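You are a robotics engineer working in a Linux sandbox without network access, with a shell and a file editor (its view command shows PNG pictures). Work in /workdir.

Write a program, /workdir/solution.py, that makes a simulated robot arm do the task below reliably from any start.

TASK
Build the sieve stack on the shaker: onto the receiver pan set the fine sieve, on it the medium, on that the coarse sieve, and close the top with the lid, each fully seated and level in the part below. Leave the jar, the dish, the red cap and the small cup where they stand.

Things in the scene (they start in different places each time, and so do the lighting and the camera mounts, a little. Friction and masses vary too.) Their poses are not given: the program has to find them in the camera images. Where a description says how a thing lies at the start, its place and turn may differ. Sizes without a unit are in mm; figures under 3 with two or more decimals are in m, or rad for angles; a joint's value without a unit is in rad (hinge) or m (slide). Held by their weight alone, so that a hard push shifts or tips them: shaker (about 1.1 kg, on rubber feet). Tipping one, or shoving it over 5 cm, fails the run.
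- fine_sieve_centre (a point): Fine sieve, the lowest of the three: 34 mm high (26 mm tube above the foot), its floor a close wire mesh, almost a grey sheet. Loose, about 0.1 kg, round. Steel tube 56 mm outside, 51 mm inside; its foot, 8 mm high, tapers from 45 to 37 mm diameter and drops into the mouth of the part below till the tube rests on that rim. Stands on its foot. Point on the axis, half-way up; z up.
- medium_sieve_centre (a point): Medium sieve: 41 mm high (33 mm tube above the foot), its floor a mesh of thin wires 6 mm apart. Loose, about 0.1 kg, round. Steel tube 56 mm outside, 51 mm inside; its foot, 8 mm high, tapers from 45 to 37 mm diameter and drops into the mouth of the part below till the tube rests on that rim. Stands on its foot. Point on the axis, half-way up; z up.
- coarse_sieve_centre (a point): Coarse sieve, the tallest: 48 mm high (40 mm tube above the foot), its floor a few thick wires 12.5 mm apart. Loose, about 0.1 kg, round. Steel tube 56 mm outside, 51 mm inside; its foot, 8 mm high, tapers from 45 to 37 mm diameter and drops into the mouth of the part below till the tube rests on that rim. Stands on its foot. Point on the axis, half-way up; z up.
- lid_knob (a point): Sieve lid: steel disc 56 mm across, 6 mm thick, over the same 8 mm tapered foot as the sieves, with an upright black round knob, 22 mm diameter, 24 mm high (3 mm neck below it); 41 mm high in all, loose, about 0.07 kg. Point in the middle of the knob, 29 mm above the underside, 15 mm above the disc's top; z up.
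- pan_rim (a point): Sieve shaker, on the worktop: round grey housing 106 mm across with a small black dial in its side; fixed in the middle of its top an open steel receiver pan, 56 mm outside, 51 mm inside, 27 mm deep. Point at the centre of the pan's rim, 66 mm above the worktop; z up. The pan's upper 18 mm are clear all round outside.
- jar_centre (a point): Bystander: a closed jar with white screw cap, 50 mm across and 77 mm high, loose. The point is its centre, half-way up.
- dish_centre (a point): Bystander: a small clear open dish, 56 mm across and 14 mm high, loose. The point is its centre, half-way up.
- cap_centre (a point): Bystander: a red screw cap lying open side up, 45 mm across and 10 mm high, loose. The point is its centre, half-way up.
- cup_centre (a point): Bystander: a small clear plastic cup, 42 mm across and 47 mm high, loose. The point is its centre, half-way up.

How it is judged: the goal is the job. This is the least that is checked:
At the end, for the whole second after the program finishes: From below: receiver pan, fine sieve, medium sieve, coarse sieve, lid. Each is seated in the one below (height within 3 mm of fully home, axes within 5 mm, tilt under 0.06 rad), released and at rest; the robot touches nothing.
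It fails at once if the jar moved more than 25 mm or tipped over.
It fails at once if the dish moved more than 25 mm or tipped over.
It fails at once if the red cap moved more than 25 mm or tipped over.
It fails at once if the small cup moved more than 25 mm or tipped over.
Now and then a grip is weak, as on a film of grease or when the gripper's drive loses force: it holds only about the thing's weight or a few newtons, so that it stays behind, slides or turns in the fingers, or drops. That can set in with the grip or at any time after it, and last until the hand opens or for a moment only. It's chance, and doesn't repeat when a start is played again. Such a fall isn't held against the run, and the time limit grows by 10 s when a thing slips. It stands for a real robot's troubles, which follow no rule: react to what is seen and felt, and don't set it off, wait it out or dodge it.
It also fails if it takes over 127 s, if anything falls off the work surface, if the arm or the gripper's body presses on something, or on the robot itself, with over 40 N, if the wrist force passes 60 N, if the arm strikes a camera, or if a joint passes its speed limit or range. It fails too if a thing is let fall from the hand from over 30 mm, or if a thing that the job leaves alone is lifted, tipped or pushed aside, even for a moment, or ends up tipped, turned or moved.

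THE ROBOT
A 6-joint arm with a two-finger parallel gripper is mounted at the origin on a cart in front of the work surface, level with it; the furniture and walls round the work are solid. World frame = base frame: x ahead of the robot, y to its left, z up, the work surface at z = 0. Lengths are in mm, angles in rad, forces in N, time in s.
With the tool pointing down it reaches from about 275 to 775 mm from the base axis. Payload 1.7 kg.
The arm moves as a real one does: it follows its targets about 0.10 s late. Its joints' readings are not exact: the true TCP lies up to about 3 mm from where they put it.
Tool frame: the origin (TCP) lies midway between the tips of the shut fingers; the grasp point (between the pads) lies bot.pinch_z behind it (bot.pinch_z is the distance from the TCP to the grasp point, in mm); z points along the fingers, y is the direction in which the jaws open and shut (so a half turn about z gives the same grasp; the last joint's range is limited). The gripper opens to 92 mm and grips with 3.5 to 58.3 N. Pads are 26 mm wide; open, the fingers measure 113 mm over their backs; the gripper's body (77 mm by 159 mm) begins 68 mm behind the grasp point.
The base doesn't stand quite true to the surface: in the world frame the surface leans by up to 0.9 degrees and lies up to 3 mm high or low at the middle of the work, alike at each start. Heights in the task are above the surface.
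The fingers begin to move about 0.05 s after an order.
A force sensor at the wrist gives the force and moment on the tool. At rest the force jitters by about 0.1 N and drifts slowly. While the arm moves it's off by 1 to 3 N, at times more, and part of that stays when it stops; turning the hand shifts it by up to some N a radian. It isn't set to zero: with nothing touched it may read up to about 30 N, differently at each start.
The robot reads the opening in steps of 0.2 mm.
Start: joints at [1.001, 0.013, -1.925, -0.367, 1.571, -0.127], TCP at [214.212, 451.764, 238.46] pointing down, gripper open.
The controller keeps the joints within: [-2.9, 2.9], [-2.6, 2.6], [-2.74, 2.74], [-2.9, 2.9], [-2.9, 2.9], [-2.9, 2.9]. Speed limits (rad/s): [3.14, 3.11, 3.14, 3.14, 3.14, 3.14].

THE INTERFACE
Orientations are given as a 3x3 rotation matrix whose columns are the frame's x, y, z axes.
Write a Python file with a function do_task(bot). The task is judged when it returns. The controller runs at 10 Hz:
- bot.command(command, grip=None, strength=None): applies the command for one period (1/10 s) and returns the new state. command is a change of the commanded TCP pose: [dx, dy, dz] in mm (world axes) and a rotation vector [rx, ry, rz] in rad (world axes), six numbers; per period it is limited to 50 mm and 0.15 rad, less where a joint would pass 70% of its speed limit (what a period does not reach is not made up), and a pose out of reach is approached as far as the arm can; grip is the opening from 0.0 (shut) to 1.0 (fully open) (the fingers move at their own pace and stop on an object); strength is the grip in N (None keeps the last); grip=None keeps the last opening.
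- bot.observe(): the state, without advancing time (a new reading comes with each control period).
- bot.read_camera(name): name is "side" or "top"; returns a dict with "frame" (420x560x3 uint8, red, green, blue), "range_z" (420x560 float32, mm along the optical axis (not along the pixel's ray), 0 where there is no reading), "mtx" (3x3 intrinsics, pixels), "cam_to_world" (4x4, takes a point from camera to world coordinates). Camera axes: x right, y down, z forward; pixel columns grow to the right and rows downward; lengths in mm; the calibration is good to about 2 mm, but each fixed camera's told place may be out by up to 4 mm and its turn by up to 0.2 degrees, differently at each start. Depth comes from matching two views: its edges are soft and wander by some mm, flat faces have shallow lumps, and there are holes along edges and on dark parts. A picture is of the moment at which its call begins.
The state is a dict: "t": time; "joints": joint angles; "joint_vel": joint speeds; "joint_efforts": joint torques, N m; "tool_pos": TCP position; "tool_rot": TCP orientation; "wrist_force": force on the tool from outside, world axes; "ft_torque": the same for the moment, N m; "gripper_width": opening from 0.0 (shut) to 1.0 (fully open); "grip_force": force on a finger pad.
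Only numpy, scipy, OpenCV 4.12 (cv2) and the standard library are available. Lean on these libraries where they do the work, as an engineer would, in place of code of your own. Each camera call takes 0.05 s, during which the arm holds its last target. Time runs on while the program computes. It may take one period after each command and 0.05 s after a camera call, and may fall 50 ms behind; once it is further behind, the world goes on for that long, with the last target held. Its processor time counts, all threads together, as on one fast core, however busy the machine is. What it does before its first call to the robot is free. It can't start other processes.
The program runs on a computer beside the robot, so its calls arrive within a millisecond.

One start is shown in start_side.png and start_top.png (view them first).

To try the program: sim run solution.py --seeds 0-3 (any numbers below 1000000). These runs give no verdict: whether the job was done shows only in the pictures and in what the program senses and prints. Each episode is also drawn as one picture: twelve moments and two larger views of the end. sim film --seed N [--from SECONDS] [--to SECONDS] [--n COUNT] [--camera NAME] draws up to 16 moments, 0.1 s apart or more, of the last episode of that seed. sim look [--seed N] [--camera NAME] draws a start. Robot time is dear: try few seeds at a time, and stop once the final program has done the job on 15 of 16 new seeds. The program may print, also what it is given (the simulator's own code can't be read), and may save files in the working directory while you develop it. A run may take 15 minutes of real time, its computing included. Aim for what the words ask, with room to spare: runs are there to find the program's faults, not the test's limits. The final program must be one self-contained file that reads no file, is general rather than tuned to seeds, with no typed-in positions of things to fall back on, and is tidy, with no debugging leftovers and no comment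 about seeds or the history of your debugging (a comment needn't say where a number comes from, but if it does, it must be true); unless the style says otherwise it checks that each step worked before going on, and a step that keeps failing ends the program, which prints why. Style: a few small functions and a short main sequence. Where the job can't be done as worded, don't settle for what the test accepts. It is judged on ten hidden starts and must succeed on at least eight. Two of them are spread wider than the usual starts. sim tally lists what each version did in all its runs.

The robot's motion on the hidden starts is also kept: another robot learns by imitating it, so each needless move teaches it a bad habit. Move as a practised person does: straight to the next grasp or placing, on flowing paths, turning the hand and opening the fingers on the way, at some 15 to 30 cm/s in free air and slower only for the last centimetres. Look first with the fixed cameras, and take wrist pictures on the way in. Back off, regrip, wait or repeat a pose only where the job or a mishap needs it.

View /workdir/start_side.png

View /workdir/start_top.png

```bash
cd /workdir; ls -la; sim --help; sim run --help; sim look --help; sim film --help; python3 -c "import sys,numpy,scipy,cv2;print(sys.version,numpy.__version__,scipy.__version__,cv2.__version__)"; python3 -c "import matplotlib"; nproc
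```

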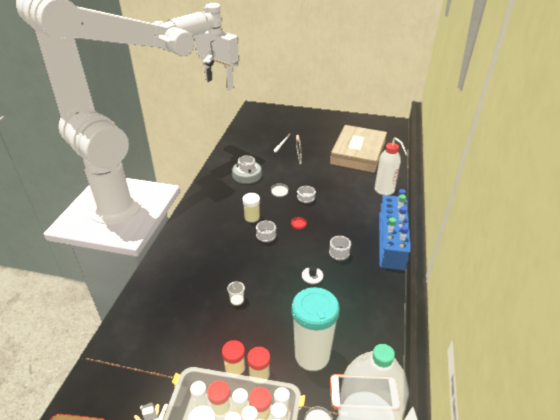

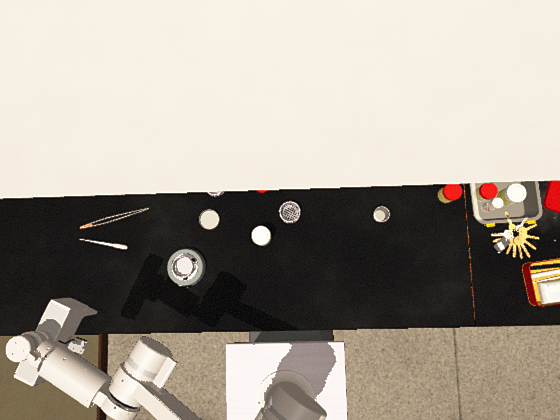

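```text
total 588
drwxr-xr-x  3 agent agent   4096 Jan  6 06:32 .
drwxr-xr-x 23 root  root    4096 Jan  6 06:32 ..
drwxr-xr-x  2 agent agent   4096 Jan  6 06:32 pics
-rw-r--r--  1 agent agent 239066 Jan  1  1970 start_side.png
-rw-r--r--  1 agent agent 346296 Jan  1  1970 start_top.png
usage: sim [-h] {run,look,film,tally} ...

positional arguments:
  {run,look,film,tally}

options:
  -h, --help            show this help message and exit
usage: sim run [-h] [--seeds SEEDS] [--film] program

positional arguments:
  program

options:
  -h, --help     show this help message and exit
  --seeds SEEDS
  --film
usage: sim look [-h] [--seed SEED] [--camera CAMERA]

options:
  -h, --help       show this help message and exit
  --seed SEED
  --camera CAMERA
usage: sim film [-h] [--seed SEED] [--from START] [--to STOP] [--n N]
                [--camera CAMERA]

options:
  -h, --help       show this help message and exit
  --seed SEED
  --from START
  --to STOP
  --n N
  --camera CAMERA
3.13.15 (main, Aug  5 2026, 12:25:43) [GCC 15.3.0] 2.3.5 1.16.1 4.12.0
4
Traceback (most recent call last):
  File "<string>", line 1, in <module>
    import matplotlib
ModuleNotFoundError: No module named 'matplotlib'
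```

```bash
cd /workdir; mkdir -p data; cat > probe.py <<'E'
import numpy as np, pickle, time, os
def do_task(bot):
    s=bot.observe(); print(s, bot.pinch_z, [a for a in dir(bot) if not a.startswith('_')])
    d={'state':s}
    for n in ('side','top'):
        d[n]=[bot.read_camera(n) for i in range(4)]
        print(d[n][0]['mtx'],d[n][0]['cam_to_world'])
    k=len(os.listdir('data'))
    pickle.dump(d,open(f'data/s{k}.pkl','wb'))
    print(k,bot.observe()['t'])
E
time sim run probe.py --seeds 0-3; ls data pics
```

```text
seed 0: ran (1.7 s)
  peaks (forces smoothed over 0.04 s; joint_speed as a share of its limit): {'wrist_N': 0.05, 'joint_speed': 0.0}
  printed:
    {'t': 0.0, 'joints': array([ 1.00119906,  0.01329261, -1.92599038, -0.36719676,  1.57080347,
           -0.12682304]), 'joint_vel': array([ 0.00119444, -0.00062606, -0.00238187, -0.00081108, -0.00201868,
           -0.00018578]), 'joint_efforts': array([-2.03229114e-01, -1.34249696e+01,  1.54919532e+01, -3.17681476e+00,
           -1.55044978e-02,  2.38621729e-03]), 'tool_pos': array([214.08169046, 451.56106088, 237.96398773]), 'tool_rot': array([[ 4.28447368e-01,  9.03566467e-01, -7.01647231e-04],
           [ 9.03565835e-01, -4.28447908e-01, -1.08239611e-03],
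           [-1.27863612e-03, -1.70234702e-04, -9.99999168e-01]]), 'wrist_force': array([  5.50795674,  10.75632599, -18.02769199]), 'ft_torque': array([ 0.25185952, -0.31981674, -0.11316548]), 'grip_force': 0.0, 'gripper_width': 0.9990972373286928} 11.5 ['MotionError', 'command', 'observe', 'pinch_z', 'read_camera']
    [[454.50054704   0.         280.87737722]
     [  0.         454.50054704 207.7895317 ]
     [  0.           0.           1.        ]] [[ 9.73463296e-01  1.22373615e-01 -1.93375047e-01  7.62428956e+02]
     [ 2.27279457e-01 -6.15617320e-01  7.54559053e-01 -9.79453772e+02]
     [-2.67069098e-02 -7.78485719e-01 -6.27093874e-01  9.04198080e+02]
     [ 0.00000000e+00  0.00000000e+00  0.00000000e+00  1.00000000e+00]]
    [[499.57987295   0.         274.51514167]
     [  0.         499.57987295 200.51490095]
     [  0.           0.           1.        ]] [[ 3.40934662e-03 -9.90997147e-01  1.33839574e-01  3.50140245e+02]
     [-9.98531736e-01  3.86204788e-03  5.40319953e-02 -2.62676993e+01]
     [-5.40624480e-02 -1.33827276e-01 -9.89528934e-01  1.37229364e+03]
     [ 0.00000000e+00  0.00000000e+00  0.00000000e+00  1.00000000e+00]]
    1 0.4
seed 1: ran (1.7 s)
  peaks (forces smoothed over 0.04 s; joint_speed as a share of its limit): {'wrist_N': 0.05, 'joint_speed': 0.0}
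  printed:
    {'t': 0.0, 'joints': array([ 1.00120973,  0.01330239, -1.92600526, -0.36720739,  1.57080648,
           -0.12679482]), 'joint_vel': array([-4.80550988e-04,  5.54687354e-04, -2.02462338e-03,  9.61972301e-05,
            2.64228779e-03,  1.92766893e-03]), 'joint_efforts': array([-2.01868917e-01, -1.34331947e+01,  1.54950577e+01, -3.17588325e+00,
           -8.57323464e-03,  5.71832886e-03]), 'tool_pos': array([214.07476803, 451.56131156, 237.95394008]), 'tool_rot': array([[ 4.28463219e-01,  9.03558943e-01, -7.11744748e-04],
           [ 9.03558299e-01, -4.28463774e-01, -1.09260016e-03],
           [-1.29218549e-03, -1.74963891e-04, -9.99999150e-01]]), 'wrist_force': array([  1.64877095, -10.13308815,  -4.64541324]), 'ft_torque': array([-0.10290641,  0.04768445, -0.13067918]), 'grip_force': 0.0, 'gripper_width': 0.9990972373286928} 11.5 ['MotionError', 'command', 'observe', 'pinch_z', 'read_camera']
    [[454.50054704   0.         280.87737722]
     [  0.         454.50054704 207.7895317 ]
     [  0.           0.           1.        ]] [[ 9.67652611e-01  1.49516470e-01 -2.03207407e-01  7.80245772e+02]
     [ 2.51615771e-01 -6.30640910e-01  7.34153626e-01 -9.74459183e+02]
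     [-1.83828460e-02 -7.61535861e-01 -6.47862025e-01  9.26981663e+02]
     [ 0.00000000e+00  0.00000000e+00  0.00000000e+00  1.00000000e+00]]
    [[499.57987295   0.         274.51514167]
     [  0.         499.57987295 200.51490095]
     [  0.           0.           1.        ]] [[-1.98765280e-02 -9.93822291e-01  1.09188729e-01  3.52352444e+02]
     [-9.98535654e-01  2.52284697e-02  4.78546978e-02 -3.76867343e+01]
     [-5.03137299e-02 -1.08077654e-01 -9.92868445e-01  1.36926714e+03]
     [ 0.00000000e+00  0.00000000e+00  0.00000000e+00  1.00000000e+00]]
    0 0.4
seed 2: ran (1.7 s)
  peaks (forces smoothed over 0.04 s; joint_speed as a share of its limit): {'wrist_N': 0.05, 'joint_speed': 0.0}
  printed:
    {'t': 0.0, 'joints': array([ 1.00122409,  0.01330275, -1.9259984 , -0.36719776,  1.57079487,
           -0.12678626]), 'joint_vel': array([-0.0007826 , -0.0009576 ,  0.00158405,  0.00107093,  0.00146863,
           -0.00196682]), 'joint_efforts': array([-2.03206581e-01, -1.34387237e+01,  1.54917081e+01, -3.17693980e+00,
           -1.49353481e-02, -4.64099410e-03]), 'tool_pos': array([214.07055207, 451.56310785, 237.95521613]), 'tool_rot': array([[ 4.28457973e-01,  9.03561437e-01, -7.03639853e-04],
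           [ 9.03560780e-01, -4.28458520e-01, -1.10150555e-03],
           [-1.29675843e-03, -1.63832540e-04, -9.99999146e-01]]), 'wrist_force': array([ -0.41029553,  -3.96101095, -15.43861511]), 'ft_torque': array([ 0.15344923,  0.20067432, -0.05458605]), 'grip_force': 0.0, 'gripper_width': 0.9990972373286928} 11.5 ['MotionError', 'command', 'observe', 'pinch_z', 'read_camera']
    [[454.50054704   0.         280.87737722]
     [  0.         454.50054704 207.7895317 ]
     [  0.           0.           1.        ]] [[ 9.73287655e-01  1.24840195e-01 -1.92681258e-01  7.84703978e+02]
     [ 2.28472124e-01 -6.09338074e-01  7.59280975e-01 -9.80696241e+02]
     [-2.26192414e-02 -7.83021096e-01 -6.21583730e-01  9.21601896e+02]
     [ 0.00000000e+00  0.00000000e+00  0.00000000e+00  1.00000000e+00]]
    [[499.57987295   0.         274.51514167]
     [  0.         499.57987295 200.51490095]
     [  0.           0.           1.        ]] [[-2.95362519e-02 -9.91232063e-01  1.28789005e-01  3.37209987e+02]
     [-9.97675488e-01  3.71506124e-02  5.71266445e-02 -4.44940541e+01]
     [-6.14103520e-02 -1.26802326e-01 -9.90025221e-01  1.39603604e+03]
     [ 0.00000000e+00  0.00000000e+00  0.00000000e+00  1.00000000e+00]]
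    3 0.4
seed 3: ran (1.7 s)
  peaks (forces smoothed over 0.04 s; joint_speed as a share of its limit): {'wrist_N': 0.05, 'joint_speed': 0.0}
  printed:
    {'t': 0.0, 'joints': array([ 1.00121374,  0.01330083, -1.92600906, -0.36719897,  1.57082084,
           -0.12680044]), 'joint_vel': array([-0.0011815 ,  0.00133792,  0.00030883,  0.00155309, -0.00047753,
           -0.00139801]), 'joint_efforts': array([-2.08456389e-01, -1.34480129e+01,  1.54902950e+01, -3.16990276e+00,
           -1.19754594e-02, -1.02225724e-03]), 'tool_pos': array([214.0685571 , 451.56126729, 237.95117096]), 'tool_rot': array([[ 4.28454506e-01,  9.03563060e-01, -7.29579524e-04],
           [ 9.03562418e-01, -4.28455085e-01, -1.09382996e-03],
           [-1.30093640e-03, -1.90564263e-04, -9.99999136e-01]]), 'wrist_force': array([ 5.04018775, -0.09040447,  0.33369406]), 'ft_torque': array([-0.00421783, -0.065251  , -0.02961235]), 'grip_force': 0.0, 'gripper_width': 0.9990972373286928} 11.5 ['MotionError', 'command', 'observe', 'pinch_z', 'read_camera']
    [[454.50054704   0.         280.87737722]
     [  0.         454.50054704 207.7895317 ]
     [  0.           0.           1.        ]] [[ 9.71371324e-01  1.58320199e-01 -1.77122739e-01  7.62265598e+02]
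     [ 2.37332535e-01 -6.13641896e-01  7.53071637e-01 -9.84014429e+02]
     [ 1.05365178e-02 -7.73549182e-01 -6.33648676e-01  9.18203758e+02]
     [ 0.00000000e+00  0.00000000e+00  0.00000000e+00  1.00000000e+00]]
    [[499.57987295   0.         274.51514167]
     [  0.         499.57987295 200.51490095]
     [  0.           0.           1.        ]] [[-1.32746362e-02 -9.93111694e-01  1.16417123e-01  3.52632581e+02]
     [-9.98040306e-01  2.02798511e-02  5.91969222e-02 -4.50020262e+01]
     [-6.11500776e-02 -1.15403163e-01 -9.91434707e-01  1.39117399e+03]
     [ 0.00000000e+00  0.00000000e+00  0.00000000e+00  1.00000000e+00]]
    2 0.4
4 run
data:
s0.pkl
s1.pkl
s2.pkl
s3.pkl

pics:

real	0m45.799s
user	0m0.038s
sys	0m0.004s
```

```bash
cd /workdir; cat > view.py <<'E'
import pickle,numpy as np,cv2,sys
for k in sys.argv[1:]:
    d=pickle.load(open(f'data/s{k}.pkl','rb'))
    c=d['side'][0]
    f=c['frame'][110:330,180:420,::-1]
    r=c['range_z'];K=c['mtx'];T=c['cam_to_world']
    v,u=np.mgrid[:420,:560]
    P=np.stack([(u-K[0,2])/K[0,0]*r,(v-K[1,2])/K[1,1]*r,r],-1)@T[:3,:3].T+T[:3,3]
    h=cv2.applyColorMap(np.clip((P[...,2]+15)*3,0,255).astype(np.uint8),cv2.COLORMAP_JET);h[r==0]=0
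    h=h[110:330,180:420]
    cv2.imwrite(f'pics/v{k}.png',np.hstack([cv2.resize(x,None,fx=4,fy=4,interpolation=cv2.INTER_NEAREST) for x in (f,h)]))
E
python3 view.py 0 1 2 3; ls pics . 
```

View /workdir/pics/v1.png

View /workdir/pics/v0.png

```text
.:
data
pics
probe.py
start_side.png
start_top.png
view.py

pics:
v0.png
v1.png
v2.png
v3.png
```

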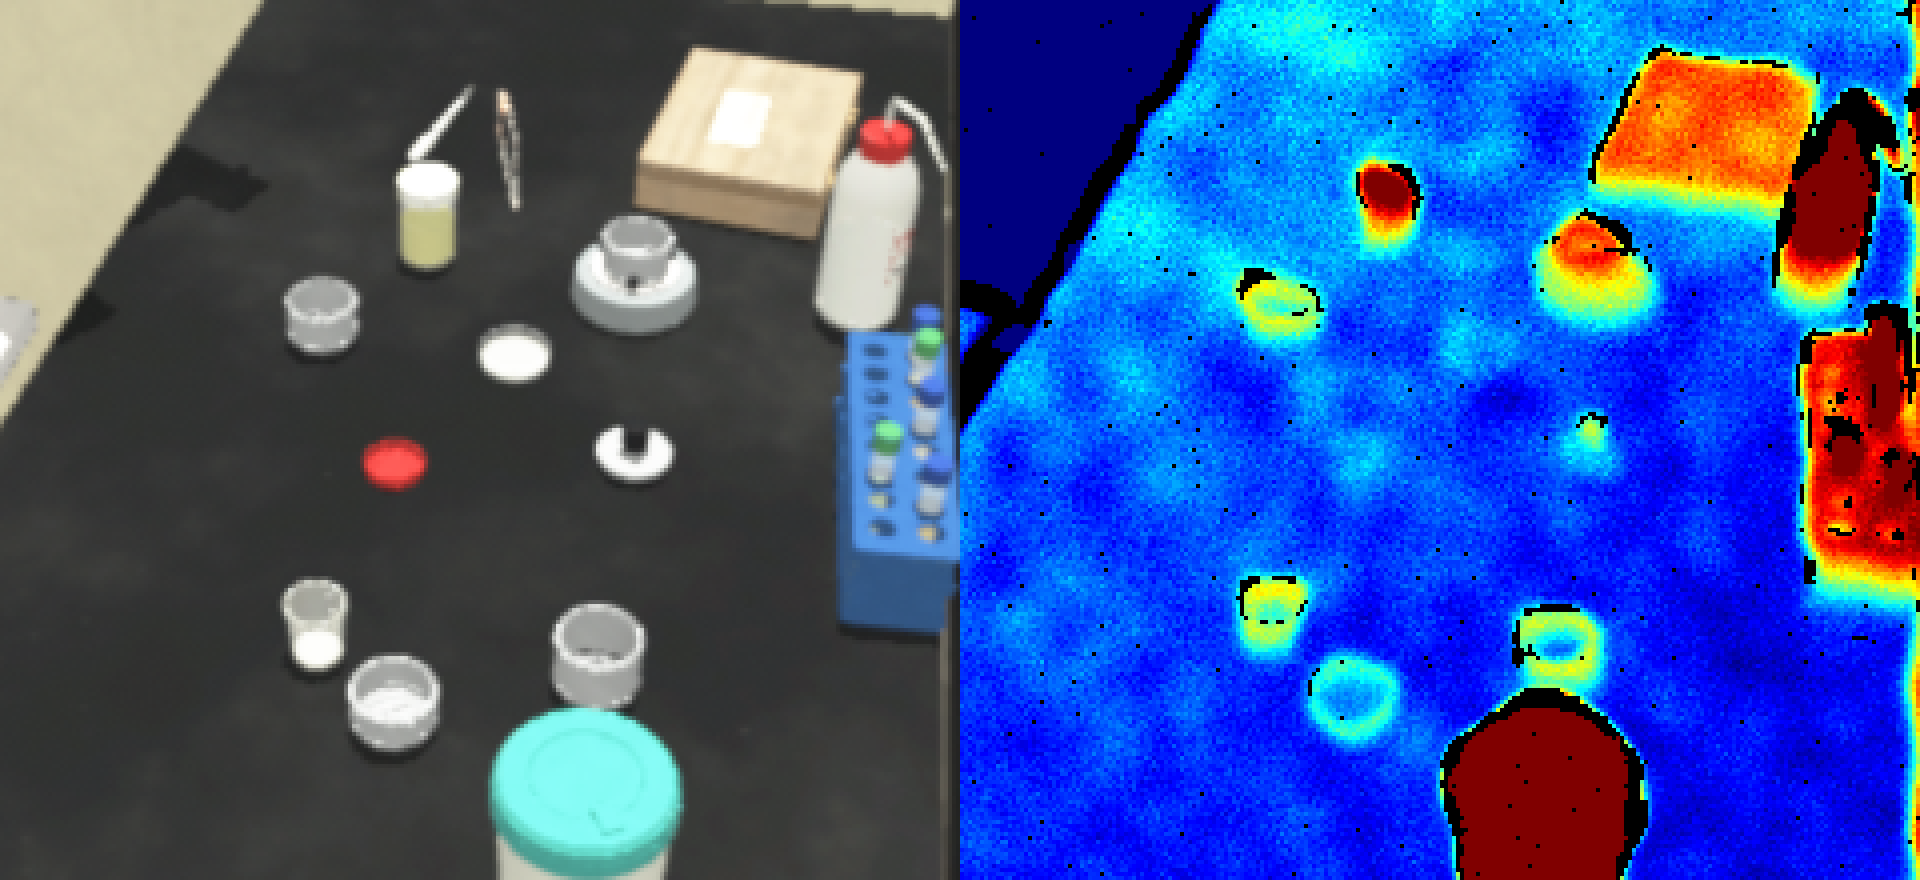

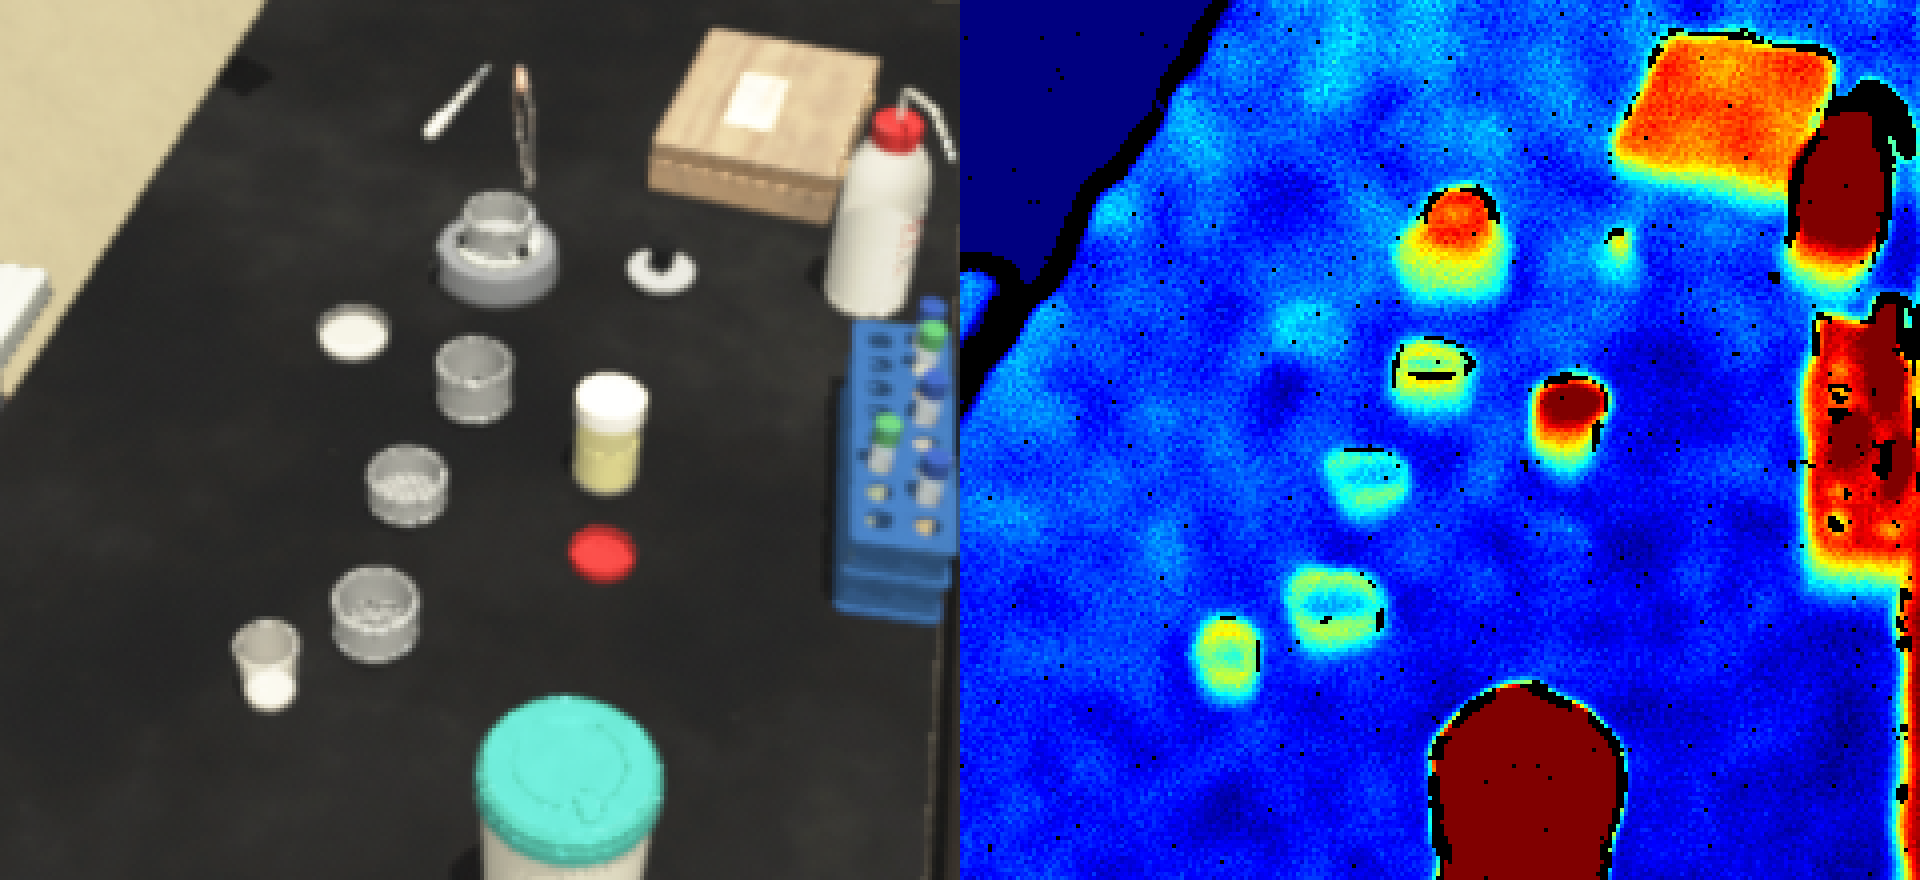

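```bash
cd /workdir; sed -i 's/^    s=bot.observe().*/    s=bot.observe()/; /print(d\[n\]/d; s/k=len(os.listdir(.data.))/k=len(os.listdir("data"))\n    while os.path.exists(f"data\/s{k}.pkl"): k+=1/' probe.py; time sim run probe.py --seeds 4-19 | grep -v peaks | tr -d '\n'; ls data
cat > mont.py <<'E'
import pickle,numpy as np,cv2,sys
ks=sys.argv[2:]
ims=[]
for k in ks:
    d=pickle.load(open(f'data/s{k}.pkl','rb'))
    f=d['side'][0]['frame'][110:340,180:420,::-1] if sys.argv[1]=='side' else d['top'][0]['frame'][150:340,150:390,::-1]
    f=cv2.resize(f,None,fx=2,fy=2,interpolation=cv2.INTER_CUBIC);cv2.putText(f,k,(5,25),0,.8,(0,0,255),2);ims.append(f)
while len(ims)%4: ims.append(ims[0]*0)
cv2.imwrite(f'pics/m_{sys.argv[1]}.png',np.vstack([np.hstack(ims[i:i+4]) for i in range(0,len(ims),4)]))
E
python3 mont.py side $(seq 2 17); python3 mont.py top $(seq 2 17)
```

View /workdir/pics/m_side.png

View /workdir/pics/m_top.png

```text
seed 4: ran (1.7 s)  printed:    5 0.4seed 5: ran (1.7 s)  printed:    6 0.4seed 6: ran (1.7 s)  printed:    4 0.4seed 7: ran (1.7 s)  printed:    7 0.4seed 8: ran (1.7 s)  printed:    9 0.4seed 9: ran (1.7 s)  printed:    10 0.4seed 10: ran (1.7 s)  printed:    8 0.4seed 11: ran (1.7 s)  printed:    11 0.4seed 12: ran (1.7 s)  printed:    12 0.4seed 13: ran (1.7 s)  printed:    14 0.4seed 14: ran (1.7 s)  printed:    13 0.4seed 15: ran (1.7 s)  printed:    15 0.4seed 16: ran (1.7 s)  printed:    18 0.4seed 17: ran (1.7 s)  printed:    16 0.4seed 18: ran (1.7 s)  printed:    17 0.4seed 19: ran (1.7 s)  printed:    19 0.416 runs0.pkl
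s1.pkl
s10.pkl
s11.pkl
s12.pkl
s13.pkl
s14.pkl
s15.pkl
s16.pkl
s17.pkl
s18.pkl
s19.pkl
s2.pkl
s3.pkl
s4.pkl
s5.pkl
s6.pkl
s7.pkl
s8.pkl
s9.pkl

real	2m13.403s
user	0m0.044s
sys	0m0.051s
```

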